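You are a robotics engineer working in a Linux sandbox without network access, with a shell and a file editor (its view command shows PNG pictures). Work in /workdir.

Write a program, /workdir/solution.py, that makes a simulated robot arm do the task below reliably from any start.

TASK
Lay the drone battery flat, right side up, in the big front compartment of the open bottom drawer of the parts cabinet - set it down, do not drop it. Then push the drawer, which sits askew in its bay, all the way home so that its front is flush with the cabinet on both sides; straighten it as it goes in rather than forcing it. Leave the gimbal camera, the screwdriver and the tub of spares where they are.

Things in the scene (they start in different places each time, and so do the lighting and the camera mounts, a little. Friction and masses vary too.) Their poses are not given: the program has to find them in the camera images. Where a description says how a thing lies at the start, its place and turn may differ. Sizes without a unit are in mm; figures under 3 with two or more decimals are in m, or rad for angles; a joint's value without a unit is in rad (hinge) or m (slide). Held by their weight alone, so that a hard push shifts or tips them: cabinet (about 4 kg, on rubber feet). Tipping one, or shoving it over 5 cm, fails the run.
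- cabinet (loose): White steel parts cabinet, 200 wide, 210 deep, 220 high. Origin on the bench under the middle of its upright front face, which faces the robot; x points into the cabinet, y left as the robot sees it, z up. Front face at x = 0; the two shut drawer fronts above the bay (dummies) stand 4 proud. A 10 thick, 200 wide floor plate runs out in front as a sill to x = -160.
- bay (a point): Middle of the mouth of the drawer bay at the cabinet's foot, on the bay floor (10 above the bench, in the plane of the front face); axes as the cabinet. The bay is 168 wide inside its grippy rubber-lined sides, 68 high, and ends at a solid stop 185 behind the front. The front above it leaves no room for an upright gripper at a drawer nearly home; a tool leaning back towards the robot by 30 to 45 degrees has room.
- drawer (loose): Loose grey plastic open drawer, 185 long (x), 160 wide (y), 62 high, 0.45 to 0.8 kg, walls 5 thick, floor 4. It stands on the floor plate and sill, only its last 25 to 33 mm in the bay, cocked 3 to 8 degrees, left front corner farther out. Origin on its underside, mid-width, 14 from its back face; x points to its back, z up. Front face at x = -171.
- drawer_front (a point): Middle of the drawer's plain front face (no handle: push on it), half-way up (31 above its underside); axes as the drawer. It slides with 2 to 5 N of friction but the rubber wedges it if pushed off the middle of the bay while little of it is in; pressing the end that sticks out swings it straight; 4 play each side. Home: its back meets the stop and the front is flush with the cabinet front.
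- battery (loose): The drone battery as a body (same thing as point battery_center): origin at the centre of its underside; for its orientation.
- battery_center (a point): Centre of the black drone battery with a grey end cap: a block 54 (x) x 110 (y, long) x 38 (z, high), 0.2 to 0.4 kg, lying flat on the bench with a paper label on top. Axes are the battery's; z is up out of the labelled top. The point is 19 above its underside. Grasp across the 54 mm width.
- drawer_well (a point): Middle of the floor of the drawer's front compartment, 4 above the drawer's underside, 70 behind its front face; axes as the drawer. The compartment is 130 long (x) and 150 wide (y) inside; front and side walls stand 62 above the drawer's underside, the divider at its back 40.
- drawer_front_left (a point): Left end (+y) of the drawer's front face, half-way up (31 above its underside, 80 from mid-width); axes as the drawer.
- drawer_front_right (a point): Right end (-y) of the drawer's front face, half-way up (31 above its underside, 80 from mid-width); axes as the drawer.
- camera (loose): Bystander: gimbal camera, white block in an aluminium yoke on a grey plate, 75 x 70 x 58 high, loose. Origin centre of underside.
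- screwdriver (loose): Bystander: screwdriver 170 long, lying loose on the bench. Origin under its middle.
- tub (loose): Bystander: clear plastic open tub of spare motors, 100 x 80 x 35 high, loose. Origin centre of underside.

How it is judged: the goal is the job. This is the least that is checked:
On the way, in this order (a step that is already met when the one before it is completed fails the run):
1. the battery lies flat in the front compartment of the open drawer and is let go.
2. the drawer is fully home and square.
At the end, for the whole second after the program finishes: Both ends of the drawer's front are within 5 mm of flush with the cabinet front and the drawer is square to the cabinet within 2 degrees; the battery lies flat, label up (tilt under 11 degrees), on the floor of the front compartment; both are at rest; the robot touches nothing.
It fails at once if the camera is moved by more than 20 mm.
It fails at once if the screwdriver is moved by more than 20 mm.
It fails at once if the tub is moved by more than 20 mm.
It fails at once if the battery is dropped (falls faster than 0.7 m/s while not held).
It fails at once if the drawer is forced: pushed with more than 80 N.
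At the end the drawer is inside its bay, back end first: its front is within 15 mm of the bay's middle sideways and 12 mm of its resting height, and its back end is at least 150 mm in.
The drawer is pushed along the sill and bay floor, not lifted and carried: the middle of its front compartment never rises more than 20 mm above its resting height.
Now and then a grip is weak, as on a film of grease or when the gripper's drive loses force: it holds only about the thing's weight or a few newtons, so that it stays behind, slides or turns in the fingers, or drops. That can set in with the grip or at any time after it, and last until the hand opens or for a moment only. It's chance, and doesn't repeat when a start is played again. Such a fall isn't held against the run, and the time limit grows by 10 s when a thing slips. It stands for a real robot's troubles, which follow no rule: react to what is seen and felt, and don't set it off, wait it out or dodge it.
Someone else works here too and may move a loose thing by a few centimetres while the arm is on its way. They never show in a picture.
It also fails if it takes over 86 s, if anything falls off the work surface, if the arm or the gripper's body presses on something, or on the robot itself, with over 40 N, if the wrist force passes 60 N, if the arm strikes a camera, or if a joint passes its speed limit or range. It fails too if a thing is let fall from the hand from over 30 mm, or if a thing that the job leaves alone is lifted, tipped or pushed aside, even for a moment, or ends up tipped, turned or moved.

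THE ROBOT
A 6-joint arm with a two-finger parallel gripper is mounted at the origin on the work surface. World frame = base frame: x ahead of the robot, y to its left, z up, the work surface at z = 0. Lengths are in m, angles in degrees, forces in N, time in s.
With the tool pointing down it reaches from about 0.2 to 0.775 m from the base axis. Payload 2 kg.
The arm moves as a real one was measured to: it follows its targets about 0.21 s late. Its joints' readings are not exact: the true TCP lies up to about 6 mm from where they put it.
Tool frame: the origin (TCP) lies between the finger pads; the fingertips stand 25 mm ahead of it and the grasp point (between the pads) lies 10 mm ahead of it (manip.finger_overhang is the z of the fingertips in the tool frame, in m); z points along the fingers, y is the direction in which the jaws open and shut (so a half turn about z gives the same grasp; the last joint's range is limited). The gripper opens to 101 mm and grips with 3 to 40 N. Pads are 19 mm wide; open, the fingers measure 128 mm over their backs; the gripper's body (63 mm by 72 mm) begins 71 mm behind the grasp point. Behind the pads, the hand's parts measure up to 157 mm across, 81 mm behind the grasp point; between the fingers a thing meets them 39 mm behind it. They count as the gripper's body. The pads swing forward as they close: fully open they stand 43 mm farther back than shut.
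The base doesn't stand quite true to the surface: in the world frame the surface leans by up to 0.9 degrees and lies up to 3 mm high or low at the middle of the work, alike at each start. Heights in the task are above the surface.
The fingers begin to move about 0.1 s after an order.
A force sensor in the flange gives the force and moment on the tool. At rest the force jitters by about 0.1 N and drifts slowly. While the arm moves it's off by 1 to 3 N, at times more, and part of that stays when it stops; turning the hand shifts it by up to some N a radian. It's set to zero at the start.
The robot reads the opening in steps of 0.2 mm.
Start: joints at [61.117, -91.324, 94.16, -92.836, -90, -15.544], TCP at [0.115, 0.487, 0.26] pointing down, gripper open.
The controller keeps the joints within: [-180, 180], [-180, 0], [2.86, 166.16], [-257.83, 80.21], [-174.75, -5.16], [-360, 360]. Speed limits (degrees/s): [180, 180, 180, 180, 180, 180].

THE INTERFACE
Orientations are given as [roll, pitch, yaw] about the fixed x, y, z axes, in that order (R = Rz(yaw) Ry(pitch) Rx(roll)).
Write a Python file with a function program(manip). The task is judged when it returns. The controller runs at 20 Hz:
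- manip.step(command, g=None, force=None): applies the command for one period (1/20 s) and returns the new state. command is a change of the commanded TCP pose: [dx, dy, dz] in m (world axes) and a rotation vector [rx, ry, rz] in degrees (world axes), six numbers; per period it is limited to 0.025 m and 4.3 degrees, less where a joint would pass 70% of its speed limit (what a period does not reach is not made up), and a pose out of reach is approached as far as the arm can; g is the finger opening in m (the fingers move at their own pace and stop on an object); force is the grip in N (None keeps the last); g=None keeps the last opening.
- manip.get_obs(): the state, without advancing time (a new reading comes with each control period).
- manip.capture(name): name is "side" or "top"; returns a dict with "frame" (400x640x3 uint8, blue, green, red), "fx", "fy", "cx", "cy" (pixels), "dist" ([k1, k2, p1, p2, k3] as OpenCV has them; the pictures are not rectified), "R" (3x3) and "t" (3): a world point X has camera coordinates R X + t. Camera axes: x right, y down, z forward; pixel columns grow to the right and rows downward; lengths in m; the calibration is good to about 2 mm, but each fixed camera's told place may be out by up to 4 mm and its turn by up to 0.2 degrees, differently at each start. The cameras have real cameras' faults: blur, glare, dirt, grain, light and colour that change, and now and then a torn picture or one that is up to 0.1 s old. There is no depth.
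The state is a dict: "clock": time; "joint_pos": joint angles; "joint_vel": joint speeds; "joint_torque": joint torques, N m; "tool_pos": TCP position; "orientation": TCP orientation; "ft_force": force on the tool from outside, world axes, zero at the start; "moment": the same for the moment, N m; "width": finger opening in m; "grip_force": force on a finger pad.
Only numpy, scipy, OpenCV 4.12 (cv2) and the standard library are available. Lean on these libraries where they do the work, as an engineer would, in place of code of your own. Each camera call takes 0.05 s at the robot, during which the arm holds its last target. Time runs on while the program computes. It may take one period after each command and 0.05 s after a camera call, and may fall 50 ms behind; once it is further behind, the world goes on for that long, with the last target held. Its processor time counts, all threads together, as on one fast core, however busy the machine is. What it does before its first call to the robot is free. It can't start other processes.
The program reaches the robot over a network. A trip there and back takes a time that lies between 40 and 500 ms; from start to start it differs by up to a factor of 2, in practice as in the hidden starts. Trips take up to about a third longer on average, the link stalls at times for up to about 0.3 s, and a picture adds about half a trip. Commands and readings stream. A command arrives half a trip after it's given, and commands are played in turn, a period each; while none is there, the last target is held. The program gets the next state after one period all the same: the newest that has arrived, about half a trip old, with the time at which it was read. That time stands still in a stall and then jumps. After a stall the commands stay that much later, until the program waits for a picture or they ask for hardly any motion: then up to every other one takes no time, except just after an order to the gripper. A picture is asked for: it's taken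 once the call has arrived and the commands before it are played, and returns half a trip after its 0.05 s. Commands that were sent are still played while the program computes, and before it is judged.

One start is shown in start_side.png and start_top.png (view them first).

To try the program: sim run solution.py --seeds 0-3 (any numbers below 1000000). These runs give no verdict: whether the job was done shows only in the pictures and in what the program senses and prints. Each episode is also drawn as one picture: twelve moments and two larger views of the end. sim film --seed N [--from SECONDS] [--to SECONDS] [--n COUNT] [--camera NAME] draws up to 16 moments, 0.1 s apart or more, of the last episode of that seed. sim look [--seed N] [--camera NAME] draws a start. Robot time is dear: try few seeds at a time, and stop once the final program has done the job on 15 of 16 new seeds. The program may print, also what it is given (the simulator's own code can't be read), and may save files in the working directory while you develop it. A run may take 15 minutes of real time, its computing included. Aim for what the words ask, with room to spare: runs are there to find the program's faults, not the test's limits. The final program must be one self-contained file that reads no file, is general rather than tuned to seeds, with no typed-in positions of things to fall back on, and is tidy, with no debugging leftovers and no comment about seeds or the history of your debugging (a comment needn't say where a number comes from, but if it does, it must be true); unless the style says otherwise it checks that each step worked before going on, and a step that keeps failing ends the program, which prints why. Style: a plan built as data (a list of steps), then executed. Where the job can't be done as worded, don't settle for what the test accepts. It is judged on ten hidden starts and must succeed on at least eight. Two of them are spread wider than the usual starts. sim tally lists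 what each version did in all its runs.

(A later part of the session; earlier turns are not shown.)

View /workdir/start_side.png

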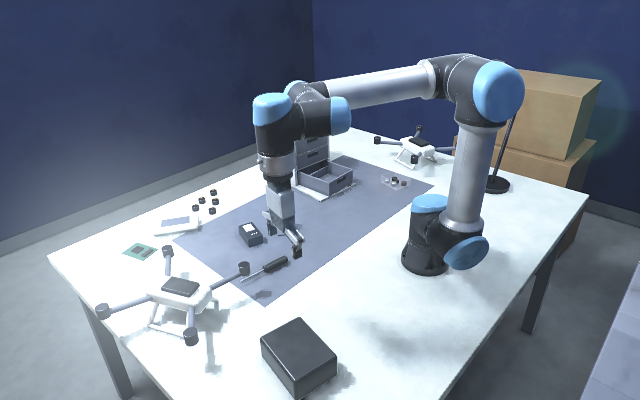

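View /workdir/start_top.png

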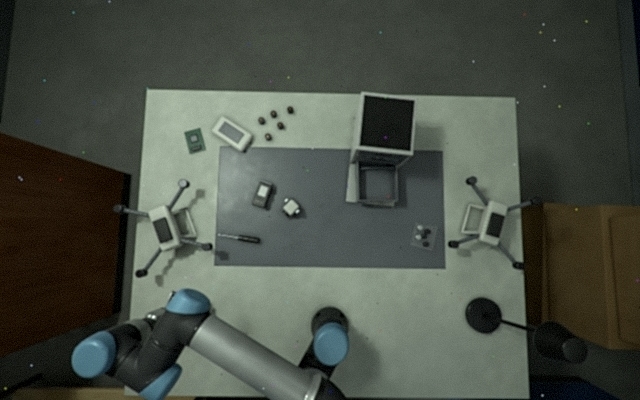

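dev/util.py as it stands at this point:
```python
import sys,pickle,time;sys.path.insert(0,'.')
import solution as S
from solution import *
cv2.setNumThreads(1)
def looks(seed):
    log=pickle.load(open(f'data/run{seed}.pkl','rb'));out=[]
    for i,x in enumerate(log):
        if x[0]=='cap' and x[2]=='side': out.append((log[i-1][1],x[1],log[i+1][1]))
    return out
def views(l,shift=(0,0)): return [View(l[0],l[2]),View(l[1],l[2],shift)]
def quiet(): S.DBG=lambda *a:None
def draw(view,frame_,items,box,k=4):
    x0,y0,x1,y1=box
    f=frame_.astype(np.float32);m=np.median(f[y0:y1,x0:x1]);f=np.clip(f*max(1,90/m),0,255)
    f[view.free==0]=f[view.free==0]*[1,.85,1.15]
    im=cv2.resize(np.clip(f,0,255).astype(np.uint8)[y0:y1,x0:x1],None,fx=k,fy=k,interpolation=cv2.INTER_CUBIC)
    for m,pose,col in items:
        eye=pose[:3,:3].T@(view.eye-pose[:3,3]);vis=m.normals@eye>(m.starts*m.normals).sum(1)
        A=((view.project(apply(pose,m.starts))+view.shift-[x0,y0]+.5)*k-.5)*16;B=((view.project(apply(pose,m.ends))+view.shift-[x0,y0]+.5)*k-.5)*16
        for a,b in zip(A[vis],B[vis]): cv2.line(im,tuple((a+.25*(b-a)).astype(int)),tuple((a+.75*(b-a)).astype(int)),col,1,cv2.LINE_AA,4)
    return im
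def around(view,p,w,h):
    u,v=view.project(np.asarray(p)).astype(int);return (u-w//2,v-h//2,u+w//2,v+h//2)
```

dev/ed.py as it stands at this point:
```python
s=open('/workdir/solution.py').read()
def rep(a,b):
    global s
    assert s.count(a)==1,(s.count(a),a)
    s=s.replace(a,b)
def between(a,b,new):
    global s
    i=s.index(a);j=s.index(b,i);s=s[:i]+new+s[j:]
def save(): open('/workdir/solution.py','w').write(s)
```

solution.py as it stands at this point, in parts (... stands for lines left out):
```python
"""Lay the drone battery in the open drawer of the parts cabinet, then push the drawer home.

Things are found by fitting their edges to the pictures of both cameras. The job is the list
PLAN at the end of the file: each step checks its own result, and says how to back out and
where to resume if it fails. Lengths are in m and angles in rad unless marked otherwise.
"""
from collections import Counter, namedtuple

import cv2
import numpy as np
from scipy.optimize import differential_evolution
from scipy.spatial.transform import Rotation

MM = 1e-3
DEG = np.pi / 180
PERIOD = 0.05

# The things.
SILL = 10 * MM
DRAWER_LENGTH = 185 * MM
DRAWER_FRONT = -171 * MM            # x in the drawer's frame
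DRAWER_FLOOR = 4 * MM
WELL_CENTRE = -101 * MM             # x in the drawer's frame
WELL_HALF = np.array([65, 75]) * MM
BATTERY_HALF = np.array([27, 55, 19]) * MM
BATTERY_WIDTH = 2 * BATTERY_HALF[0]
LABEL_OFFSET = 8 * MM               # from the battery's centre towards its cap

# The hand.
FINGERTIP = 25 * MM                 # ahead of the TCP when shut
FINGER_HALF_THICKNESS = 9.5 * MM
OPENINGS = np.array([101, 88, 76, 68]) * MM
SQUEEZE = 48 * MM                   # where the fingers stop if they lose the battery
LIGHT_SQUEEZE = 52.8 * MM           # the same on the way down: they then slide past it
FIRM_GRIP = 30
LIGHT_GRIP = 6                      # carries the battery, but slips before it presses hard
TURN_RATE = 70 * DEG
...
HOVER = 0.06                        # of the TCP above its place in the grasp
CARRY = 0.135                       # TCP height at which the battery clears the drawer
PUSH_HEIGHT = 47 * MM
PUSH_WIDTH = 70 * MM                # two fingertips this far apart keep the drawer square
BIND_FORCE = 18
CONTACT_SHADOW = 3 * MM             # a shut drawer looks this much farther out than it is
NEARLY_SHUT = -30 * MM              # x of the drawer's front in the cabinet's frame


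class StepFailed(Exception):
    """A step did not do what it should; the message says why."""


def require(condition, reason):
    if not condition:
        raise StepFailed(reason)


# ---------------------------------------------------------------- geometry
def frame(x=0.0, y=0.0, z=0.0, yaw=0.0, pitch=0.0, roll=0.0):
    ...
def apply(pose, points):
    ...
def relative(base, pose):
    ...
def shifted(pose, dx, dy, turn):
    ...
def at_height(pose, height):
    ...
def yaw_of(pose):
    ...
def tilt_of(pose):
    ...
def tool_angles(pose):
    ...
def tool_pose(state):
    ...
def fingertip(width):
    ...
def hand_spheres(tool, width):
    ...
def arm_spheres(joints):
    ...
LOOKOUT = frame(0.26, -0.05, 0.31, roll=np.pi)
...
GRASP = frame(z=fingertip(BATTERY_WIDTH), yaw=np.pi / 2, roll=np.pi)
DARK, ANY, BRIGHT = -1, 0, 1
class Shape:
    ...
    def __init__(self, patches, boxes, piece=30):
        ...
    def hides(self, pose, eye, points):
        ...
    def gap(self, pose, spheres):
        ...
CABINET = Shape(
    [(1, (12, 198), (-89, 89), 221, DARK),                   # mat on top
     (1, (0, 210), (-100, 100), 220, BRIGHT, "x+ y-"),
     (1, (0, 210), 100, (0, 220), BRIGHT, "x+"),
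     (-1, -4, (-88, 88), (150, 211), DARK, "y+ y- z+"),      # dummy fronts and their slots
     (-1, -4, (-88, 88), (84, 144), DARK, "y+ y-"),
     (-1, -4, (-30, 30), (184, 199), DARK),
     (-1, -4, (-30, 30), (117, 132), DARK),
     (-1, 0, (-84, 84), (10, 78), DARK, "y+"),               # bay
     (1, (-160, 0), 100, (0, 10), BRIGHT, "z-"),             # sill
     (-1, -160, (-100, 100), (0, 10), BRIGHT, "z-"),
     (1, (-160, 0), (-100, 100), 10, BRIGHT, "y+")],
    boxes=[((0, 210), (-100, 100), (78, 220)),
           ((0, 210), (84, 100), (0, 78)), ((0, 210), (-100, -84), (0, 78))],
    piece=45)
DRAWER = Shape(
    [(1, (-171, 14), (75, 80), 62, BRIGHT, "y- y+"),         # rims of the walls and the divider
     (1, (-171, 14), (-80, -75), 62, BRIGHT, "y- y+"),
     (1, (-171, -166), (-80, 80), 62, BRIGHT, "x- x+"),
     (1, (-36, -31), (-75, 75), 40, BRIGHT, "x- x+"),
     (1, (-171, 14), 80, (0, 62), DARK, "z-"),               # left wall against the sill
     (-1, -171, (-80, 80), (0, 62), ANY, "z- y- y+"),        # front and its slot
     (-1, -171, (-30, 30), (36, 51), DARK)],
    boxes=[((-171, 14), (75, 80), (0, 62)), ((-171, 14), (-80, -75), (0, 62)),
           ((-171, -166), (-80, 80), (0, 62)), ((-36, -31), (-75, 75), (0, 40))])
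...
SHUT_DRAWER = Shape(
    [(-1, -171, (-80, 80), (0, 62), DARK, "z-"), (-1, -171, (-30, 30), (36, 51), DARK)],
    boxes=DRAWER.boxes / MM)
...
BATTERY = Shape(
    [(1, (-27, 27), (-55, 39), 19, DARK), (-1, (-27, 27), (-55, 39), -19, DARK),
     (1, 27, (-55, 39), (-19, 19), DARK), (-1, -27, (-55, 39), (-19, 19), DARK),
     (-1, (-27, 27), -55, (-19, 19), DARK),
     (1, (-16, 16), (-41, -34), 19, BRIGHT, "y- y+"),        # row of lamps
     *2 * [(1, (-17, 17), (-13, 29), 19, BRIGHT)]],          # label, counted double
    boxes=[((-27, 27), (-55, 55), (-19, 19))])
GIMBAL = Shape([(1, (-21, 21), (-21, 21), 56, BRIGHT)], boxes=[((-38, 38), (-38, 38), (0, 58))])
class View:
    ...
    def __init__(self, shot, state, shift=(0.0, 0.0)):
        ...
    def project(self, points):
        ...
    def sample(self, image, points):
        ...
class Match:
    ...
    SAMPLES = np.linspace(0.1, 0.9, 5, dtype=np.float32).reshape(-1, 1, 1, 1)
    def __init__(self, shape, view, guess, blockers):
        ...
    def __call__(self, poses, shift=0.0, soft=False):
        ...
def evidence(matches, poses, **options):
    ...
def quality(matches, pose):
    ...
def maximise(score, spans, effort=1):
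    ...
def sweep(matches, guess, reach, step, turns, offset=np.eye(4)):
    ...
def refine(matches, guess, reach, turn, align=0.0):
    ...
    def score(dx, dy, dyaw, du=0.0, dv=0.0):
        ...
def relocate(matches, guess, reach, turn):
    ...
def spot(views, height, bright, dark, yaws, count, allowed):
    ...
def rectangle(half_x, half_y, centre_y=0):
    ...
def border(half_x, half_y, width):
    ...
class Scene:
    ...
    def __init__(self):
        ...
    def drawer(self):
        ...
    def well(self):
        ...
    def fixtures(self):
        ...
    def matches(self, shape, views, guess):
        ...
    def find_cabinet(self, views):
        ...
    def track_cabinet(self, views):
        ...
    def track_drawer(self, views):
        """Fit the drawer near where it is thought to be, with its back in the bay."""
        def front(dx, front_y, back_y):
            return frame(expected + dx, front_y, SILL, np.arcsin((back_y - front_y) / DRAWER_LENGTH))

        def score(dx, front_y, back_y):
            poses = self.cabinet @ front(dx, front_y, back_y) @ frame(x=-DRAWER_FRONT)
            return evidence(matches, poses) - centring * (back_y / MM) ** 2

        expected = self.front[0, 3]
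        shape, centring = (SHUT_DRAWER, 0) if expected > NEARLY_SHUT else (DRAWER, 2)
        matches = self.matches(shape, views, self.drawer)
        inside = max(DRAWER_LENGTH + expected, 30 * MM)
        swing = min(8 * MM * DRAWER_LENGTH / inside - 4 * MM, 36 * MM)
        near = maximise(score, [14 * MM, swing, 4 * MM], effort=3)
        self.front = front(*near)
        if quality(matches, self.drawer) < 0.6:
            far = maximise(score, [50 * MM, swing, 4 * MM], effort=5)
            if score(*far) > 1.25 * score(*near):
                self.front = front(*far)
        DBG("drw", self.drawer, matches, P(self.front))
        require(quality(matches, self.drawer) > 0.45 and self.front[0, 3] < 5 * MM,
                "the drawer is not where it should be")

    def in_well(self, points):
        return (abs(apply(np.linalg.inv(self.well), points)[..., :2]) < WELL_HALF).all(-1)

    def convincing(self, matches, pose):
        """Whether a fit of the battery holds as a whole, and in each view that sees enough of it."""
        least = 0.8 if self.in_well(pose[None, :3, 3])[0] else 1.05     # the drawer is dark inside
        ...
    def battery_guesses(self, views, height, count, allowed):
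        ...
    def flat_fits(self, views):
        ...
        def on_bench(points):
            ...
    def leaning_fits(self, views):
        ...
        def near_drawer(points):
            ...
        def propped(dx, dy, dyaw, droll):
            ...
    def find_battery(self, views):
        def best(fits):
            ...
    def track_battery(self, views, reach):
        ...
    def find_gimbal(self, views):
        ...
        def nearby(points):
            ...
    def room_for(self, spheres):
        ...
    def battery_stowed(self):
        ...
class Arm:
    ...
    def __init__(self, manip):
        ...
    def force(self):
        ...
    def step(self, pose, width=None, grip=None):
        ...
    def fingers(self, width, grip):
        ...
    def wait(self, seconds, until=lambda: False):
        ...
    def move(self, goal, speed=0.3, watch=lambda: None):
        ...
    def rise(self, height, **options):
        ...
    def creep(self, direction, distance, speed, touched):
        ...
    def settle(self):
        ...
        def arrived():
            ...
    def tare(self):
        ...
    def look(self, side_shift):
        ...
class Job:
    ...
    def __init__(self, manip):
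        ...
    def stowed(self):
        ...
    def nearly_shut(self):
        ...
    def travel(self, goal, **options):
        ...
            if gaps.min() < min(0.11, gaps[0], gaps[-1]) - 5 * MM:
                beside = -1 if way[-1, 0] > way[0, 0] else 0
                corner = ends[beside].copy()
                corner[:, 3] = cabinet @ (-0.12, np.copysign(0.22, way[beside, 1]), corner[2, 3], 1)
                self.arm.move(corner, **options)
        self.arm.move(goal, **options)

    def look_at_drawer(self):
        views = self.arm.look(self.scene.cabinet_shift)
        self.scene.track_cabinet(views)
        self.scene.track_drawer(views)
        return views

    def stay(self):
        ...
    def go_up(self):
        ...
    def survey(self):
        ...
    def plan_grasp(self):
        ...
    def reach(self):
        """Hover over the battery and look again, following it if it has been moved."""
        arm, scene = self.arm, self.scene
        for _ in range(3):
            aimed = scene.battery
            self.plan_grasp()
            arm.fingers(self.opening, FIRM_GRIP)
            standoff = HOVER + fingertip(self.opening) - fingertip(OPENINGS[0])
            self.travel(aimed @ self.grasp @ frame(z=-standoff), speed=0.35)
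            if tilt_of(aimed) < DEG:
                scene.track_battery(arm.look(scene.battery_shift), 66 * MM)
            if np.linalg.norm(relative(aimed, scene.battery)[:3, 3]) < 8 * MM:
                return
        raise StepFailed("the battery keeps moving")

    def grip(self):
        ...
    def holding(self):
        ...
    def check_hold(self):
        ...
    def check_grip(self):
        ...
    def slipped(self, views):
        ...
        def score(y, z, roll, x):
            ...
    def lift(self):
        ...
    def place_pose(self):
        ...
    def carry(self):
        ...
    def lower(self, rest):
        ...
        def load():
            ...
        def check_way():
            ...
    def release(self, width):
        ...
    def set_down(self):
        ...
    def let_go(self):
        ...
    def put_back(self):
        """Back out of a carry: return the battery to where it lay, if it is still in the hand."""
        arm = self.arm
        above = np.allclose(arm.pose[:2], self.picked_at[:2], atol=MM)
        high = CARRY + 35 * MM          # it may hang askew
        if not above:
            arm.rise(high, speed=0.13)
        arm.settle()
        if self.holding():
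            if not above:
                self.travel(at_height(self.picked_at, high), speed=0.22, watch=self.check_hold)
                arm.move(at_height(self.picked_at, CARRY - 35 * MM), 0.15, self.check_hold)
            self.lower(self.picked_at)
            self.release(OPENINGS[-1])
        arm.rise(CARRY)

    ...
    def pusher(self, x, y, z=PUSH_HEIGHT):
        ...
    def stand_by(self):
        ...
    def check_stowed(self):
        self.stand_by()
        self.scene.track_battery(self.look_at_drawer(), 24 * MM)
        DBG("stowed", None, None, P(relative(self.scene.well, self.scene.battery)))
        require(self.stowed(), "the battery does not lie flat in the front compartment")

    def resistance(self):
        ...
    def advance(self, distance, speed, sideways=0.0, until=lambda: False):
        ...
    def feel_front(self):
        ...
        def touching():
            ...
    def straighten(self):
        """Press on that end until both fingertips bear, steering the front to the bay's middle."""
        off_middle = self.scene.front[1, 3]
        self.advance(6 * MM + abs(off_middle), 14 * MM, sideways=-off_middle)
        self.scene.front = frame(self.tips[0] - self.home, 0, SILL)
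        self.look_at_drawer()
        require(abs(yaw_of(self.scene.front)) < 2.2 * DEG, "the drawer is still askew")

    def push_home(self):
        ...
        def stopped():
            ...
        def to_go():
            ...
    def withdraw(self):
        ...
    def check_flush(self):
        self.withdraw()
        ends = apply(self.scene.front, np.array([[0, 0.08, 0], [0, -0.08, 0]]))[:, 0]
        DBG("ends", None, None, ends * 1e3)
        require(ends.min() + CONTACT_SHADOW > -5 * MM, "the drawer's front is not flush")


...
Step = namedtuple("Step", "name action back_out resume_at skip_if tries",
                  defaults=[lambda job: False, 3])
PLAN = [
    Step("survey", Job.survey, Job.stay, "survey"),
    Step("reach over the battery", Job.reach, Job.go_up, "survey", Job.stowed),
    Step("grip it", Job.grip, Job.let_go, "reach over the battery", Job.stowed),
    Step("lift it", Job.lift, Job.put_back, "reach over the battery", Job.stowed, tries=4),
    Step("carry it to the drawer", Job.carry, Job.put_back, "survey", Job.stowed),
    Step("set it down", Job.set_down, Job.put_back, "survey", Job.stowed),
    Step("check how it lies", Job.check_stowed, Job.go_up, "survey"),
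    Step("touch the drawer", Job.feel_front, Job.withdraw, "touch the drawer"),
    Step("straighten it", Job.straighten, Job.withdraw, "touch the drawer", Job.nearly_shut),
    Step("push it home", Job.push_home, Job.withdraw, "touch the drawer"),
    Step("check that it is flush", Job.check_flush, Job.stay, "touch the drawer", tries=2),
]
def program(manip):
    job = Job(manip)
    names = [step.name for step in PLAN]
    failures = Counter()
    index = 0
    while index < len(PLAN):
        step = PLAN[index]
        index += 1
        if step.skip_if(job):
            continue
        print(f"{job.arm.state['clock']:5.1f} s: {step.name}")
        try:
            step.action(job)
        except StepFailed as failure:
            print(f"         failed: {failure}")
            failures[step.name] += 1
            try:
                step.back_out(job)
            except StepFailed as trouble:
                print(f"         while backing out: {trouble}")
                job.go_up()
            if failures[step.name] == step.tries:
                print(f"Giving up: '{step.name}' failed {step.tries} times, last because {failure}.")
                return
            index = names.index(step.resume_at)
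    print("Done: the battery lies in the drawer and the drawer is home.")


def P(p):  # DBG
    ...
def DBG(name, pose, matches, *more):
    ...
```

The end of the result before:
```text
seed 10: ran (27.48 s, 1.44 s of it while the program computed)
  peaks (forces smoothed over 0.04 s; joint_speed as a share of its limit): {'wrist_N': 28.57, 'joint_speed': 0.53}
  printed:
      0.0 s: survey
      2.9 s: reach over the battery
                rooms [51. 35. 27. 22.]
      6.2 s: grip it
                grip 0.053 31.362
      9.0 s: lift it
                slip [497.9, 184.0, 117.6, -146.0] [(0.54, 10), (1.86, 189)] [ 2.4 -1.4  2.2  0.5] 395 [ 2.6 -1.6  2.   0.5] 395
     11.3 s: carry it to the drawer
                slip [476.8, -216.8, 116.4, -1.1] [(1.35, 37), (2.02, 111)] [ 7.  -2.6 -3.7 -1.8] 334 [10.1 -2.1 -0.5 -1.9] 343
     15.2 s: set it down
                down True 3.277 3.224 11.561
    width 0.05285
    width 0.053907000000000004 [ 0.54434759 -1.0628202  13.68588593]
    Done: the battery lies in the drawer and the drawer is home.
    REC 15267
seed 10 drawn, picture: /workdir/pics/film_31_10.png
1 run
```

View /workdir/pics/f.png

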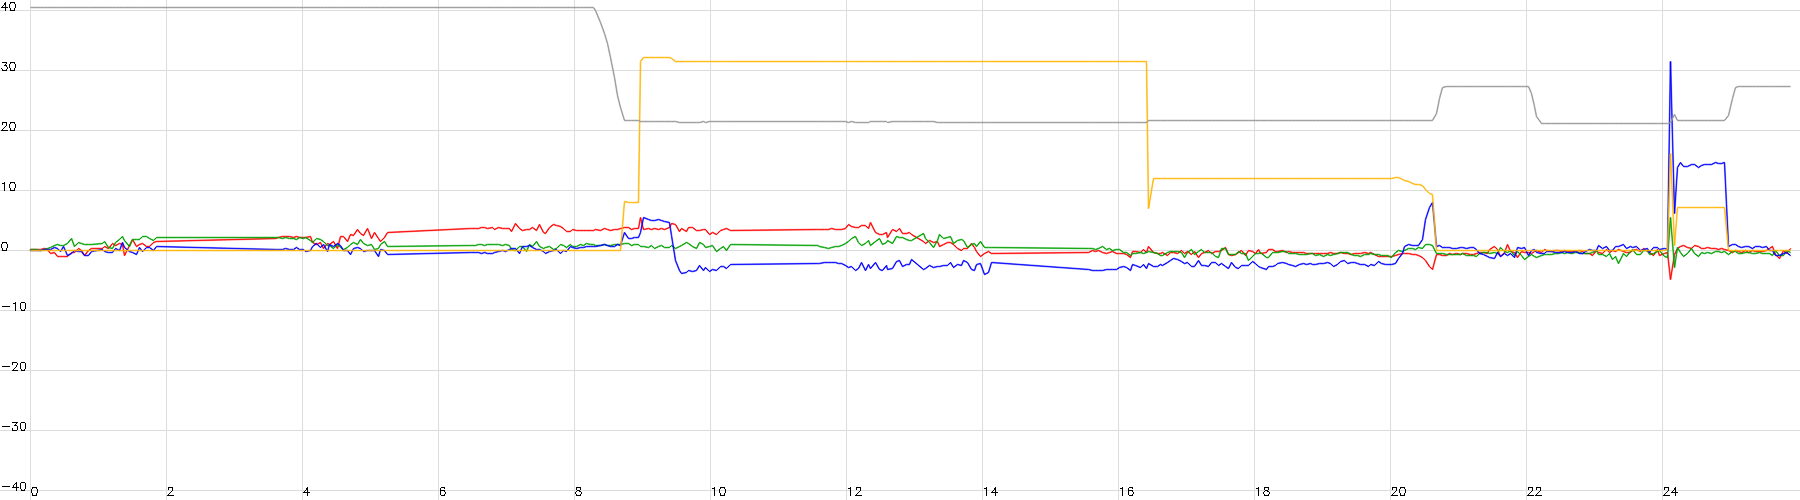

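```bash
cd /workdir; cat > dev/t8.py <<'E'
from util import *
import glob
out=[];n=0
for seed in range(12):
    L=looks(seed)
    log=pickle.load(open(f'data/run{seed}.pkl','rb'));st=[x[1] for x in log if x[0]=='step']
    w=[round(o['width']*1e3,1) for o in st if 9<o['grip_force']<14 and o['width']<.06];W=[round(o['width']*1e3,1) for o in st if 25<o['grip_force'] and o['width']<.06]
    print(seed,'light',np.percentile(w,[0,50,100]) if w else None,'firm',np.percentile(W,[0,50,100]))
    for j in (0,1):
        G=[cv2.GaussianBlur(np.log(l[j]['frame'].mean(2)+10),(0,0),1.2) for l in L];G=[cv2.Sobel(g,-1,1,0) for g in G];M=np.median(G,0)
        for k,g in enumerate(G):
            n+=1
            c=np.array([cv2.blur((np.roll(g,-s,1)*M).sum(1)[:,None],(1,9))[:,0] for s in range(-20,21)]);sh=c.argmax(0)-20
            rows=np.nonzero(sh[90:320])[0]
            if len(rows)>6: print('   torn?',seed,j,k,rows.min()+90,rows.max()+90,np.median(sh[rows+90]));out.append(L[k][j]['frame'])
print(n)
if out: cv2.imwrite('pics/a.png',np.hstack(out[:3]))
E
python3 dev/t8.py
```

```text
0 light [53.9 53.9 54.1] firm [53.3 53.3 53.6]
1 light [53.8 53.9 53.9] firm [53.5 53.5 53.5]
2 light [53.9 53.9 54.1] firm [53.5 53.5 53.5]
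   torn? 2 1 1 239 247 1.0
3 light [53.9 53.9 54.1] firm [53.5 53.5 53.6]
4 light [53.8 53.8 53.9] firm [53.3 53.3 53.5]
5 light [53.9 54.1 54.2] firm [53.5 53.5 53.6]
6 light [54.1 54.1 54.2] firm [53.5 53.5 53.8]
   torn? 6 1 3 215 222 1.0
7 light [53.6 53.9 53.9] firm [54.2 54.2 54.4]
8 light [53.8 53.8 53.9] firm [53.5 53.5 53.5]
9 light [54.2 54.2 54.2] firm [53.6 53.6 53.6]
10 light [53.8 53.8 53.9] firm [53.3 53.3 53.5]
11 light [53.8 53.8 53.9] firm [53.3 53.3 53.5]
   torn? 11 1 3 142 153 -1.0
   torn? 11 1 5 158 165 -1.0
206
```

```bash
cd /workdir/dev; python3 - <<'E'
from ed import *
between("    def look_at_drawer(","    def stay(",'''    def observe(self, side_shift, *updates):
        """Update the scene from new pictures, taking them again once if they make no sense."""
        for last in (False, True):
            views = self.arm.look(side_shift)
            try:
                for update in updates:
                    update(views)
                return views
            except StepFailed:
                if last:
                    raise

    def look_at_drawer(self, *more):
        scene = self.scene
        return self.observe(scene.cabinet_shift, scene.track_cabinet, scene.track_drawer, *more)

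''')
rep("scene.track_battery(arm.look(scene.battery_shift), 66 * MM)","self.observe(scene.battery_shift, partial(scene.track_battery, reach=66 * MM))")
rep("self.scene.track_battery(self.look_at_drawer(), 24 * MM)","self.look_at_drawer(partial(self.scene.track_battery, reach=24 * MM))")
rep("from collections import Counter, namedtuple\n","from collections import Counter, namedtuple\nfrom functools import partial\n")
between("        def front(dx, front_y, back_y):","    def in_well(",'''        def front(dx, front_y, back_y):
            yaw = np.arcsin((back_y - front_y) / DRAWER_LENGTH)
            return frame(expected + dx, front_y, SILL, yaw)

        def drawer(*offsets):
            return self.cabinet @ front(*offsets) @ frame(x=-DRAWER_FRONT)

        def score(dx, front_y, back_y):
            return evidence(matches, drawer(dx, front_y, back_y)) - centring * (back_y / MM) ** 2

        expected = self.front[0, 3]
        shape, centring = (SHUT_DRAWER, 0) if expected > NEARLY_SHUT else (DRAWER, 2)
        matches = self.matches(shape, views, self.drawer)
        inside = max(DRAWER_LENGTH + expected, 30 * MM)
        swing = min(PLAY * (2 * DRAWER_LENGTH / inside - 1), 36 * MM)
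        best = maximise(score, [14 * MM, swing, PLAY], effort=3)
        if quality(matches, drawer(*best)) < 0.6:
            far = maximise(score, [50 * MM, swing, PLAY], effort=5)
            if score(*far) > 1.25 * score(*best):
                best = far
        DBG("drw", drawer(*best), matches, P(front(*best)))
        require(quality(matches, drawer(*best)) > 0.45 and front(*best)[0, 3] < 5 * MM,
                "the drawer is not where it should be")
        self.front = front(*best)

''')
rep("DRAWER_FLOOR = 4 * MM\n","DRAWER_FLOOR = 4 * MM\nPLAY = 4 * MM                       # each side of the drawer in its bay\n")
rep("< 2.2 * DEG","< 2.8 * DEG")
rep("""        if not above:
            arm.rise(high""","""        if not above:
            arm.rise(high""")
rep("""            if not above:
                self.travel(""","""            if not above:
                arm.fingers(SQUEEZE, FIRM_GRIP)
                self.travel(""")
rep("""        DBG("stowed", None, None, P(relative(self.scene.well, self.scene.battery)))
""","""        x, y = relative(self.scene.well, self.scene.battery)[:2, 3] / MM
        note(f"the battery lies ({x:.0f}, {y:.0f}) mm from the middle of the compartment")
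""")
rep("""        DBG("ends", None, None, ends * 1e3)
        require(ends.min() + CONTACT_SHADOW > -5 * MM,""","""        left, right = -ends - CONTACT_SHADOW
        note(f"the front stands out {left / MM:.0f} mm on the left, {right / MM:.0f} mm on the right")
        require(max(left, right) < 5 * MM,""")
rep('''def require(condition''','''def note(text):
    print(f"         {text}")


def require(condition''')
rep('print(f"         failed: {failure}")','note(f"failed: {failure}")');rep('print(f"         while backing out: {trouble}")','note(f"while backing out: {trouble}")')
save()
E
cd ..; cp solution.py dev/solution_dbg.py; python3 - <<'E'
s=open('solution.py').read()
s=s[:s.index("\n\ndef P(p)")]
s=''.join(l for l in s.splitlines(True) if not l.strip().startswith('DBG('))
open('solution.py','w').write(s)
E
awk 'length>100{print FILENAME": "FNR}' solution.py; wc -l solution.py; sed -n '385,$p' solution.py
```

```text
solution.py: 137
solution.py: 484
solution.py: 573
solution.py: 743
solution.py: 850
solution.py: 979
solution.py: 1025
1028 solution.py
    x, y = np.mgrid[-36:37, -36:37] * cell
    responses = []
    for yaw in yaws:
        u, v = x * np.cos(yaw) + y * np.sin(yaw), y * np.cos(yaw) - x * np.sin(yaw)
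        light = bright(u, v)
        shade = dark(u, v) & ~light
        responses.append(cv2.filter2D(plan, -1, light / light.sum() - shade / shade.sum()))
    best, turn = np.max(responses, 0), yaws[np.argmax(responses, 0)]
    peaks = (best == cv2.dilate(best, np.ones((13, 13)))) & allowed(points)
    peaks &= views[0].sample(views[0].free, points) > 0.5
    order = np.argsort(-best[peaks])[:count]
    return [frame(x, y, 0, yaw) for (x, y, _), yaw in zip(points[peaks][order], turn[peaks][order])]


def rectangle(half_x, half_y, centre_y=0):
    return lambda x, y: (abs(x) <= half_x) & (abs(y - centre_y) <= half_y)


def border(half_x, half_y, width):
    outer, inner = rectangle(half_x + width, half_y + width), rectangle(half_x, half_y)
    return lambda x, y: outer(x, y) & ~inner(x, y)


class Scene:
    """What is known of the things on the bench, kept up to date from (top, side) views."""

    def __init__(self):
        self.cabinet = self.battery = self.gimbal = None
        # Middle of the lower edge of the drawer's front, in the cabinet's frame.
        self.front = frame(29 * MM - DRAWER_LENGTH, -15 * MM, SILL, 5 * DEG)
        # The side view's shift near the cabinet and near the battery.
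        self.cabinet_shift = self.battery_shift = np.zeros(2)

    @property
    def drawer(self):
        return self.cabinet @ self.front @ frame(x=-DRAWER_FRONT)

    @property
    def well(self):
        """Pose of a battery lying in the middle of the front compartment."""
        return self.drawer @ frame(x=WELL_CENTRE, z=DRAWER_FLOOR + BATTERY_HALF[2])

    @property
    def fixtures(self):
        return [(CABINET, self.cabinet), (DRAWER, self.drawer)]

    def matches(self, shape, views, guess):
        return [Match(shape, view, guess, self.fixtures) for view in views]

    def find_cabinet(self, views):
        tops = spot(views, 0.22, border(91, 87, 13), border(75, 71, 16),
                    np.arange(-36, 37, 4) * DEG, 1, lambda points: points[..., 0] > 0.4)
        require(tops, "the cabinet is not in sight")
        self.cabinet = tops[0] @ frame(x=-0.105)
        for reach, turn, align in ((12 * MM, 4 * DEG, 4), (3 * MM, DEG, 1)):
            matches = self.matches(CABINET, views, self.cabinet)
            self.cabinet = refine(matches, self.cabinet, reach, turn, align)
        require(min(quality([match], self.cabinet) for match in matches) > 1.2,
                "the cabinet is not in sight")
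        self.cabinet_shift = views[-1].shift.copy()

    def track_cabinet(self, views):
        matches = self.matches(CABINET, views, self.cabinet)
        pose = refine(matches, self.cabinet, 4 * MM, 1.5 * DEG)
        if quality(matches, pose) < 1.9:
            pose = relocate(matches, pose, 54 * MM, 12 * DEG)
        require(quality(matches, pose) > 1.2, "lost sight of the cabinet")
        self.cabinet = pose

    def track_drawer(self, views):
        """Fit the drawer near where it is thought to be, with its back in the bay."""
        def front(dx, front_y, back_y):
            yaw = np.arcsin((back_y - front_y) / DRAWER_LENGTH)
            return frame(expected + dx, front_y, SILL, yaw)

        def drawer(*offsets):
            return self.cabinet @ front(*offsets) @ frame(x=-DRAWER_FRONT)

        def score(dx, front_y, back_y):
            return evidence(matches, drawer(dx, front_y, back_y)) - centring * (back_y / MM) ** 2

        expected = self.front[0, 3]
        shape, centring = (SHUT_DRAWER, 0) if expected > NEARLY_SHUT else (DRAWER, 2)
        matches = self.matches(shape, views, self.drawer)
        inside = max(DRAWER_LENGTH + expected, 30 * MM)
        swing = min(PLAY * (2 * DRAWER_LENGTH / inside - 1), 36 * MM)
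        best = maximise(score, [14 * MM, swing, PLAY], effort=3)
        if quality(matches, drawer(*best)) < 0.6:
            far = maximise(score, [50 * MM, swing, PLAY], effort=5)
            if score(*far) > 1.25 * score(*best):
                best = far
        require(quality(matches, drawer(*best)) > 0.45 and front(*best)[0, 3] < 5 * MM,
                "the drawer is not where it should be")
        self.front = front(*best)

    def in_well(self, points):
        return (abs(apply(np.linalg.inv(self.well), points)[..., :2]) < WELL_HALF).all(-1)

    def convincing(self, matches, pose):
        """Whether a fit of the battery holds as a whole, and in each view that sees enough of it."""
        least = 0.8 if self.in_well(pose[None, :3, 3])[0] else 1.05     # the drawer is dark inside
        totals, lengths = np.hstack([match(pose[None]) for match in matches])
        return quality(matches, pose) > least and (totals > 0.65 * lengths)[lengths > 70].all()

    def battery_guesses(self, views, height, count, allowed):
        """Level poses, either way round, for each likely label at that height."""
        for label in spot(views, height, rectangle(15, 19), rectangle(27, 47, -16),
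                          np.arange(0, 360, 30) * DEG, count, allowed):
            label = at_height(label, height - BATTERY_HALF[2])
            rough = sweep(self.matches(BATTERY, views, label), label, 8 * MM, 4 * MM,
                          np.arange(0, 360, 10) * DEG, frame(y=-LABEL_OFFSET))
            yield rough
            yield rough @ frame(y=2 * LABEL_OFFSET, yaw=np.pi)

    def flat_fits(self, views):
        """(matches, pose) for a battery flat on the bench or on the drawer's floor."""
        def on_bench(points):
            x, y, _ = np.moveaxis(apply(np.linalg.inv(self.cabinet), points), -1, 0)
            return (np.linalg.norm(points, axis=-1) < 0.82) & ((x < -0.17) | (abs(y) > 0.11))

        for floor, count, allowed in ((0, 4, on_bench), (SILL + DRAWER_FLOOR, 1, self.in_well)):
            for guess in self.battery_guesses(views, floor + 2 * BATTERY_HALF[2], count, allowed):
                matches = self.matches(BATTERY, views, guess)
                yield matches, refine(matches, guess, 6 * MM, 10 * DEG)

    def leaning_fits(self, views):
        """(matches, pose) for a fallen battery with one end on a wall of the drawer."""
        def near_drawer(points):
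            x, y, _ = np.moveaxis(apply(np.linalg.inv(self.well), points), -1, 0)
            return (abs(y) < 0.17) & (x > -0.15) & (x < 0.09)

        def propped(dx, dy, dyaw, droll):
            """Low edge on the floor, label on the top camera's line of sight to it."""
            turned = frame(yaw=yaw_of(guess) + dyaw, roll=roll + droll)
            height = floor + abs(turned[..., 2, :3]) @ BATTERY_HALF
            arm = apply(turned, on_top)[..., 0, :]
            rise = height + arm[..., 2] - label[2]
            x, y, _ = (label + np.multiply.outer(rise, sight / sight[2]) - arm).T
            return frame(x + dx, y + dy, height) @ turned

        on_top = np.array([[0, LABEL_OFFSET, BATTERY_HALF[2]]])
        axis = np.linspace((0, -0.04, 0), (0, 0.04, 0), 9)
        for guess in self.battery_guesses(views[:1], 65 * MM, 2, near_drawer):
            label = apply(guess, on_top)[0]
            sight = views[0].eye - label
            floor = SILL + DRAWER_FLOOR if self.in_well(label[None])[0] else 0
            for roll in (-38 * DEG, 38 * DEG):
                matches = self.matches(BATTERY, views, propped(0, 0, 0, 0))
                pose = propped(*maximise(lambda *step: evidence(matches, propped(*step)),
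                                         [8 * MM, 8 * MM, 20 * DEG, 18 * DEG], effort=2))
                core = np.c_[apply(pose, axis), np.full(len(axis), BATTERY_HALF[2])]
                if abs(DRAWER.gap(self.drawer, core)) < 10 * MM:
                    yield matches, pose

    def find_battery(self, views):
        def best(fits):
            return max(fits, key=lambda fit: evidence(*fit), default=(None, None))

        matches, pose = best(self.flat_fits(views))
        if matches:
            pose = refine(matches, pose, 4 * MM, 4 * DEG, align=1.5)
        if not (matches and self.convincing(matches, pose)):
            views[-1].shift = self.cabinet_shift.copy()
            matches, pose = best(self.leaning_fits(views))
            require(matches and quality(matches, pose) > 0.9,
                    "the battery is not in sight with its label up")
        self.battery, self.battery_shift = pose, views[-1].shift.copy()

    def track_battery(self, views, reach):
        matches = self.matches(BATTERY, views, self.battery)
        pose = relocate(matches, self.battery, reach, 30 * DEG)
        require(self.convincing(matches, pose), "the battery is not lying where it should")
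        self.battery = pose

    def find_gimbal(self, views):
        """Look for the gimbal camera where it could be in the way of the fingers."""
        def nearby(points):
            distance = np.linalg.norm((points - self.battery[:3, 3])[..., :2], axis=-1)
            return (distance > 0.055) & (distance < 0.2)

        matches = [Match(GIMBAL, view, None, []) for view in views]
        fits = [refine(matches, rough, 8 * MM, 20 * DEG)
                for rough in spot(views, 56 * MM, rectangle(18, 18), border(24, 24, 12),
                                  np.arange(0, 90, 15) * DEG, 4, nearby)]
        self.gimbal = max((pose for pose in fits if quality(matches, pose) > 1.45),
                          key=lambda pose: evidence(matches, pose), default=None)

    def room_for(self, spheres):
        """The least distance from the spheres to the bench and the things other than the battery."""
        things = self.fixtures + ([] if self.gimbal is None else [(GIMBAL, self.gimbal)])
        above_bench = (spheres[:, 2] - spheres[:, 3]).min()
        return min(above_bench, *(shape.gap(pose, spheres) for shape, pose in things))

    def battery_stowed(self):
        """Whether the battery was last seen flat on the floor of the front compartment."""
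        local = relative(self.well, self.battery)
        extent = abs(local[:2, 3]) + abs(local[:2, :3]) @ BATTERY_HALF
        return (abs(local[2, 3]) < 5 * MM and tilt_of(local) < 5 * DEG
                and (extent < WELL_HALF + 6 * MM).all())


# --------------------------------------------------------------------- arm

class Arm:
    """Smooth straight moves of the commanded tool pose, and the latest readings."""

    def __init__(self, manip):
        self.manip = manip
        self.state = manip.get_obs()
        self.pose = tool_pose(self.state)

    @property
    def force(self):
        return np.asarray(self.state["ft_force"])

    def step(self, pose, width=None, grip=None):
        turn = Rotation.from_matrix(pose[:3, :3] @ self.pose[:3, :3].T).as_rotvec(degrees=True)
        self.state = self.manip.step(np.r_[pose[:3, 3] - self.pose[:3, 3], turn], width, grip)
        self.pose = pose

    def fingers(self, width, grip):
        self.step(self.pose, width, grip)

    def wait(self, seconds, until=lambda: False):
        for _ in range(round(seconds / PERIOD)):
            if until():
                return True
            self.step(self.pose)
        return until()

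    def move(self, goal, speed=0.3, watch=lambda: None):
        """Go straight to the goal, easing in and out; watch may raise to break off."""
        start = np.r_[self.pose[:3, 3], tool_angles(self.pose)]
        way = np.r_[goal[:3, 3], tool_angles(goal)] - start
        cruise = max(np.linalg.norm(way[:3]) / speed, np.linalg.norm(way[3:]) / TURN_RATE)
        ramp = np.hanning(10 if speed > 0.05 else 4)[1:-1]
        pace = np.convolve(np.ones(int(cruise / PERIOD) + 1), ramp)
        for share in np.cumsum(pace) / pace.sum():
            self.step(frame(*(start + share * way)))
            watch()

    def rise(self, height, **options):
        """Go straight up until the TCP is at least that high."""
        if self.pose[2, 3] < height - MM:
            self.move(at_height(self.pose, height), **options)

    def creep(self, direction, distance, speed, touched):
        """Advance slowly until touched() or the distance is used up; says whether it touched."""
        stride = frame(*(np.asarray(direction) * speed * PERIOD))
        for _ in range(round(distance / speed / PERIOD)):
            if touched():
                return True
            self.step(stride @ self.pose)
        return self.wait(0.7, touched)

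    def settle(self):
        """Wait until the readings show the arm at its commanded pose."""
        def arrived():
            error = relative(self.pose, tool_pose(self.state))
            return (np.linalg.norm(error[:3, 3]) < MM
                    and Rotation.from_matrix(error[:3, :3]).magnitude() < 0.5 * DEG)

        if not self.wait(2.0, arrived):
            self.pose = tool_pose(self.state)
            raise StepFailed("the arm did not reach its pose")

    def tare(self):
        """The force reading with the arm at rest."""
        self.settle()
        readings = []
        for _ in range(4):
            self.step(self.pose)
            readings.append(self.force)
        return np.mean(readings, 0)

    def look(self, side_shift):
        self.wait(0.15)
        top, side = self.manip.capture("top"), self.manip.capture("side")
        self.state = self.manip.get_obs()
        return [View(top, self.state), View(side, self.state, side_shift)]


# ------------------------------------------------------------------- steps

class Job:
    """The steps of the plan, and the ways to back out of them."""

    def __init__(self, manip):
        self.arm = Arm(manip)
        self.scene = Scene()
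        self.grasp = None           # tool in the battery's frame, as planned
        self.opening = None
        self.picked_at = None       # tool pose of the last grasp
        self.in_hand = None         # battery in the tool's frame, as last known
        self.bay = None             # cabinet pose that the push is laid out in
        self.tips = None            # commanded (x, y) of the fingertips' leading edge in that frame
        self.home = None            # their x when the drawer is home
        self.free_force = None      # force reading before they meet the drawer

    def stowed(self):
        return self.scene.battery_stowed()

    def nearly_shut(self):
        return self.scene.front[0, 3] > NEARLY_SHUT

    def travel(self, goal, **options):
        """Move, swinging out in front of the cabinet if the straight way would pass close by."""
        cabinet = self.scene.cabinet
        if cabinet is not None:
            ends = [self.arm.pose, goal]
            way = np.linspace(*(relative(cabinet, end)[:2, 3] for end in ends), 30)
            gaps = np.linalg.norm(way - np.clip(way, (0, -0.1), (0.21, 0.1)), axis=1)
            if gaps.min() < min(0.11, gaps[0], gaps[-1]) - 5 * MM:
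                beside = -1 if way[-1, 0] > way[0, 0] else 0
                corner = ends[beside].copy()
                corner[:, 3] = cabinet @ (-0.12, np.copysign(0.22, way[beside, 1]), corner[2, 3], 1)
                self.arm.move(corner, **options)
        self.arm.move(goal, **options)

    def observe(self, side_shift, *updates):
        """Update the scene from new pictures, taking them again once if they make no sense."""
        for last in (False, True):
            views = self.arm.look(side_shift)
            try:
                for update in updates:
                    update(views)
                return views
            except StepFailed:
                if last:
                    raise

    def look_at_drawer(self, *more):
        scene = self.scene
        return self.observe(scene.cabinet_shift, scene.track_cabinet, scene.track_drawer, *more)

    def stay(self):
        self.arm.wait(0.2)

    def go_up(self):
        self.arm.rise(CARRY)

    # Fetching the battery.

    def survey(self):
        arm, scene = self.arm, self.scene
        self.travel(LOOKOUT, speed=0.38)
        views = arm.look(scene.cabinet_shift)
        arm.settle()
        scene.find_cabinet(views)
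        scene.track_drawer(views)
        scene.find_battery(views)
        scene.find_gimbal(views)

    def plan_grasp(self):
        """Choose the jaws' way round that needs least turning, and the widest safe opening."""
        battery = self.scene.battery
        self.grasp = min(GRASP, GRASP @ frame(yaw=np.pi),
                         key=lambda grasp: abs(yaw_of(battery @ grasp) - yaw_of(self.arm.pose)))
        rooms = [self.scene.room_for(hand_spheres(battery @ self.grasp, width)) for width in OPENINGS]
        require(max(rooms) > 0, "there is no room for the fingers round the battery")
        self.opening = OPENINGS[np.argmax(np.minimum(rooms, 12 * MM))]

    def reach(self):
        """Hover over the battery and look again, following it if it has been moved."""
        arm, scene = self.arm, self.scene
        for _ in range(3):
            aimed = scene.battery
            self.plan_grasp()
            arm.fingers(self.opening, FIRM_GRIP)
            standoff = HOVER + fingertip(self.opening) - fingertip(OPENINGS[0])
            self.travel(aimed @ self.grasp @ frame(z=-standoff), speed=0.35)
            if tilt_of(aimed) < DEG:
                self.observe(scene.battery_shift, partial(scene.track_battery, reach=66 * MM))
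            if np.linalg.norm(relative(aimed, scene.battery)[:3, 3]) < 8 * MM:
                return
        raise StepFailed("the battery keeps moving")

    def grip(self):
        arm = self.arm
        self.picked_at = self.scene.battery @ self.grasp
        self.in_hand = np.linalg.inv(self.grasp)
        arm.move(self.picked_at, speed=0.12)
        arm.settle()
        arm.fingers(SQUEEZE, LIGHT_GRIP)
        arm.wait(2.0, lambda: arm.state["width"] < BATTERY_WIDTH + 15 * MM)
        arm.fingers(SQUEEZE, FIRM_GRIP)
        arm.wait(1.5, lambda: self.holding() and arm.state["grip_force"] > 0.7 * FIRM_GRIP)
        self.check_grip()

    def holding(self):
        state = self.arm.state
        return abs(state["width"] - BATTERY_WIDTH) < 3.5 * MM and state["grip_force"] > 0.5

    def check_hold(self):
        require(self.holding(), "the battery is not between the fingers")

    def check_grip(self):
        self.check_hold()
        require(self.arm.state["grip_force"] > 0.5 * FIRM_GRIP, "the grip is weak")

    def slipped(self, views):
        """Whether the views show the battery slid or turned between the pads; notes how."""
        def score(y, z, roll, x):
            return evidence(matches, held @ frame(x, y, z, roll=roll))

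        self.check_hold()
        held = self.arm.pose @ self.in_hand
        matches = self.scene.matches(BATTERY, views, held)
        near = maximise(score, [7 * MM, 5 * MM, 6 * DEG, 5 * MM], effort=2)
        far = maximise(score, [20 * MM, 25 * MM, 70 * DEG, 5 * MM], effort=6)
        if score(*far) < 1.35 * score(*near) + 20:
            return False
        self.in_hand = self.in_hand @ frame(0, *far[:2], roll=far[2])
        return True

    def lift(self):
        arm = self.arm
        arm.rise(CARRY, speed=0.13, watch=self.check_grip)
        if tilt_of(self.scene.battery) > DEG:
            arm.move(frame(*arm.pose[:3, 3], yaw_of(arm.pose), roll=np.pi), watch=self.check_hold)
        require(not self.slipped(arm.look(self.scene.battery_shift)),
                "the battery has slipped between the pads")

    def place_pose(self):
        """Tool pose that stands the battery in the front compartment.

        The cap goes to the left, where the side camera sees the label past the fingers.
        """
        return self.scene.well @ frame(x=3 * MM) @ self.grasp @ frame(x=-self.in_hand[0, 3])

    def carry(self):
        """Bring the battery over the drawer, short of the cabinet, and look at both."""
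        staging = at_height(self.place_pose(), CARRY)
        staging[:3, 3] -= 22 * MM * self.scene.cabinet[:3, 0]
        self.travel(staging, speed=0.22, watch=self.check_hold)
        if self.slipped(self.look_at_drawer()):
            require(tilt_of(self.arm.pose @ self.in_hand) < 35 * DEG,
                    "the battery has turned between the pads")

    def lower(self, rest):
        """Lower the battery until it is felt to stand; rest is the tool pose expected then.

        The grip is light, so that a battery that hangs askew or lands early yields in it.
        """
        def load():
            return arm.force[2] - hanging

        def check_way():
            self.check_hold()
            require(load() < 8 or arm.state["tool_pos"][2] < rest[2, 3] + 35 * MM,
                    "the battery caught on something on the way down")

        arm = self.arm
        arm.move(at_height(rest, arm.pose[2, 3]), speed=0.1, watch=self.check_hold)
        hanging = arm.force[2]
        arm.fingers(LIGHT_SQUEEZE, LIGHT_GRIP)
        arm.move(frame(z=8 * MM) @ rest, speed=0.06, watch=check_way)
        touch = min(arm.tare()[2] - hanging + 2.5, 8)
        felt = arm.creep([0, 0, -1], 17 * MM, 4 * MM, lambda: load() > touch or not self.holding())
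        self.check_hold()
        require(felt or load() > 1, "the battery did not come to stand")

    def release(self, width):
        arm = self.arm
        arm.fingers(width, LIGHT_GRIP)
        require(arm.wait(2.0, lambda: arm.state["width"] > width - 3 * MM), "the fingers did not open")
        arm.rise(CARRY, speed=0.18)

    def set_down(self):
        self.lower(self.place_pose())
        self.release(OPENINGS[-1])
        self.scene.battery = self.scene.well

    def let_go(self):
        """Back out of a grasp that has not left the bench."""
        self.release(self.opening)

    def put_back(self):
        """Back out of a carry: return the battery to where it lay, if it is still in the hand."""
        arm = self.arm
        above = np.allclose(arm.pose[:2], self.picked_at[:2], atol=MM)
        high = CARRY + 35 * MM          # it may hang askew
        if not above:
            arm.rise(high, speed=0.13)
        arm.settle()
        if self.holding():
            if not above:
                arm.fingers(SQUEEZE, FIRM_GRIP)
                self.travel(at_height(self.picked_at, high), speed=0.22, watch=self.check_hold)
                arm.move(at_height(self.picked_at, CARRY - 35 * MM), 0.15, self.check_hold)
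            self.lower(self.picked_at)
            self.release(OPENINGS[-1])
        arm.rise(CARRY)

    # Shutting the drawer.

    def pusher(self, x, y, z=PUSH_HEIGHT):
        """Tool pose with the leading edge of the fingertips at a place in the bay's frame.

        The tool leans back to clear the cabinet as it nears it; farther out it stands more
        upright, which keeps the wrist away from the robot's shoulder.
        """
        lean = np.interp(x, [-0.12, -0.02], [16 * DEG, 35 * DEG])
        edge = frame(x, y, z, pitch=-lean, roll=np.pi)
        return self.bay @ edge @ frame(x=-FINGER_HALF_THICKNESS, z=-fingertip(PUSH_WIDTH))

    def stand_by(self):
        """Bring the fingertips down in front of the drawer, unless they are there."""
        self.bay = self.scene.cabinet
        if self.arm.pose[2, 3] > 2 * PUSH_HEIGHT:
            x, y = self.scene.front[:2, 3]
            self.arm.fingers(PUSH_WIDTH, FIRM_GRIP)
            self.arm.move(self.pusher(x - 45 * MM, y, CARRY - 15 * MM))
            self.arm.move(self.pusher(x - 40 * MM, y), speed=0.15)

    def check_stowed(self):
        self.stand_by()
        self.look_at_drawer(partial(self.scene.track_battery, reach=24 * MM))
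        x, y = relative(self.scene.well, self.scene.battery)[:2, 3] / MM
        note(f"the battery lies ({x:.0f}, {y:.0f}) mm from the middle of the compartment")
        require(self.stowed(), "the battery does not lie flat in the front compartment")

    def resistance(self):
        """The force of the fingertips on the drawer, in the bay's frame."""
        return self.bay[:3, :3].T @ (self.free_force - self.arm.force)

    def advance(self, distance, speed, sideways=0.0, until=lambda: False):
        """Push along the bay, yielding to side forces; says whether until() came true."""
        count = max(int(np.ceil(distance / speed / PERIOD)), 0)
        for _ in range(count):
            if until():
                return True
            force = self.resistance()[:2]
            require(np.linalg.norm(force) < BIND_FORCE, "the drawer is binding")
            give = np.interp(force[1], [-6, -2, 2, 6], [5 * MM, 0, 0, -5 * MM]) * PERIOD
            self.tips += (distance / count, sideways / count + give)
            self.arm.step(self.pusher(*self.tips))
        return until()

    def feel_front(self):
        """Touch the end of the drawer's front that sticks out, to learn how far home is."""
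        def touching():
            return arm.state["grip_force"] > 0.4 or self.resistance()[0] > 3.5

        arm, front = self.arm, self.scene.front
        self.stand_by()
        yaw = yaw_of(front)
        aside = np.clip(yaw / (3 * DEG), -1, 1) * 10 * MM
        touch = front[0, 3] - (PUSH_WIDTH / 2 + 14 * MM + abs(aside)) * abs(np.tan(yaw))
        self.tips = np.array([touch - 11 * MM, front[1, 3] + aside])
        arm.move(self.pusher(*self.tips), speed=0.06)
        self.free_force = arm.tare()
        found = self.advance(28 * MM, 3 * MM if self.nearly_shut() else 9 * MM, until=touching)
        require(found, "the fingertips did not meet the drawer")
        lag = (arm.pose[:3, 3] - arm.state["tool_pos"]) @ self.bay[:3, 0]
        self.home = self.tips[0] - lag - touch

    def straighten(self):
        """Press on that end until both fingertips bear, steering the front to the bay's middle."""
        off_middle = self.scene.front[1, 3]
        self.advance(6 * MM + abs(off_middle), 14 * MM, sideways=-off_middle)
        self.scene.front = frame(self.tips[0] - self.home, 0, SILL)
        self.look_at_drawer()
        require(abs(yaw_of(self.scene.front)) < 2.8 * DEG, "the drawer is still askew")

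    def push_home(self):
        """Push the drawer in, ever more slowly, until the stop is felt."""
        def stopped():
            return self.resistance()[0] > sliding + 6

        def to_go():
            return self.home - self.tips[0]

        self.advance(to_go() - 15 * MM, 28 * MM)
        sliding = np.clip(self.resistance()[0], 2, 8)
        felt = (self.advance(to_go() - 7 * MM, 6 * MM, until=stopped)
                or self.advance(to_go() + 10 * MM, 1.5 * MM, until=stopped))
        require(felt, "the drawer did not meet its stop")

    def withdraw(self):
        """Take the hand off the drawer and out of the way, and look at the drawer."""
        arm, scene = self.arm, self.scene
        x, y = self.tips
        if self.home is not None:
            scene.front[0, 3] = np.clip(x - self.home, scene.front[0, 3], 0)
        arm.move(self.pusher(x - 25 * MM, y), speed=0.05)
        arm.move(self.pusher(min(x - 40 * MM, -0.12), y, CARRY))
        arm.move(LOOKOUT)
        self.look_at_drawer()

    def check_flush(self):
        self.withdraw()
        ends = apply(self.scene.front, np.array([[0, 0.08, 0], [0, -0.08, 0]]))[:, 0]
        left, right = -ends - CONTACT_SHADOW
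        note(f"the front stands out {left / MM:.0f} mm on the left, {right / MM:.0f} mm on the right")
        require(max(left, right) < 5 * MM, "the drawer's front is not flush")


# -------------------------------------------------------------------- plan

Step = namedtuple("Step", "name action back_out resume_at skip_if tries",
                  defaults=[lambda job: False, 3])

PLAN = [
    Step("survey", Job.survey, Job.stay, "survey"),
    Step("reach over the battery", Job.reach, Job.go_up, "survey", Job.stowed),
    Step("grip it", Job.grip, Job.let_go, "reach over the battery", Job.stowed),
    Step("lift it", Job.lift, Job.put_back, "reach over the battery", Job.stowed, tries=4),
    Step("carry it to the drawer", Job.carry, Job.put_back, "survey", Job.stowed),
    Step("set it down", Job.set_down, Job.put_back, "survey", Job.stowed),
    Step("check how it lies", Job.check_stowed, Job.go_up, "survey"),
    Step("touch the drawer", Job.feel_front, Job.withdraw, "touch the drawer"),
    Step("straighten it", Job.straighten, Job.withdraw, "touch the drawer", Job.nearly_shut),
    Step("push it home", Job.push_home, Job.withdraw, "touch the drawer"),
    Step("check that it is flush", Job.check_flush, Job.stay, "touch the drawer", tries=2),
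]


def program(manip):
    job = Job(manip)
    names = [step.name for step in PLAN]
    failures = Counter()
    index = 0
    while index < len(PLAN):
        step = PLAN[index]
        index += 1
        if step.skip_if(job):
            continue
        print(f"{job.arm.state['clock']:5.1f} s: {step.name}")
        try:
            step.action(job)
        except StepFailed as failure:
            note(f"failed: {failure}")
            failures[step.name] += 1
            try:
                step.back_out(job)
            except StepFailed as trouble:
                note(f"while backing out: {trouble}")
                job.go_up()
            if failures[step.name] == step.tries:
                print(f"Giving up: '{step.name}' failed {step.tries} times, last because {failure}.")
                return
            index = names.index(step.resume_at)
    print("Done: the battery lies in the drawer and the drawer is home.")
```

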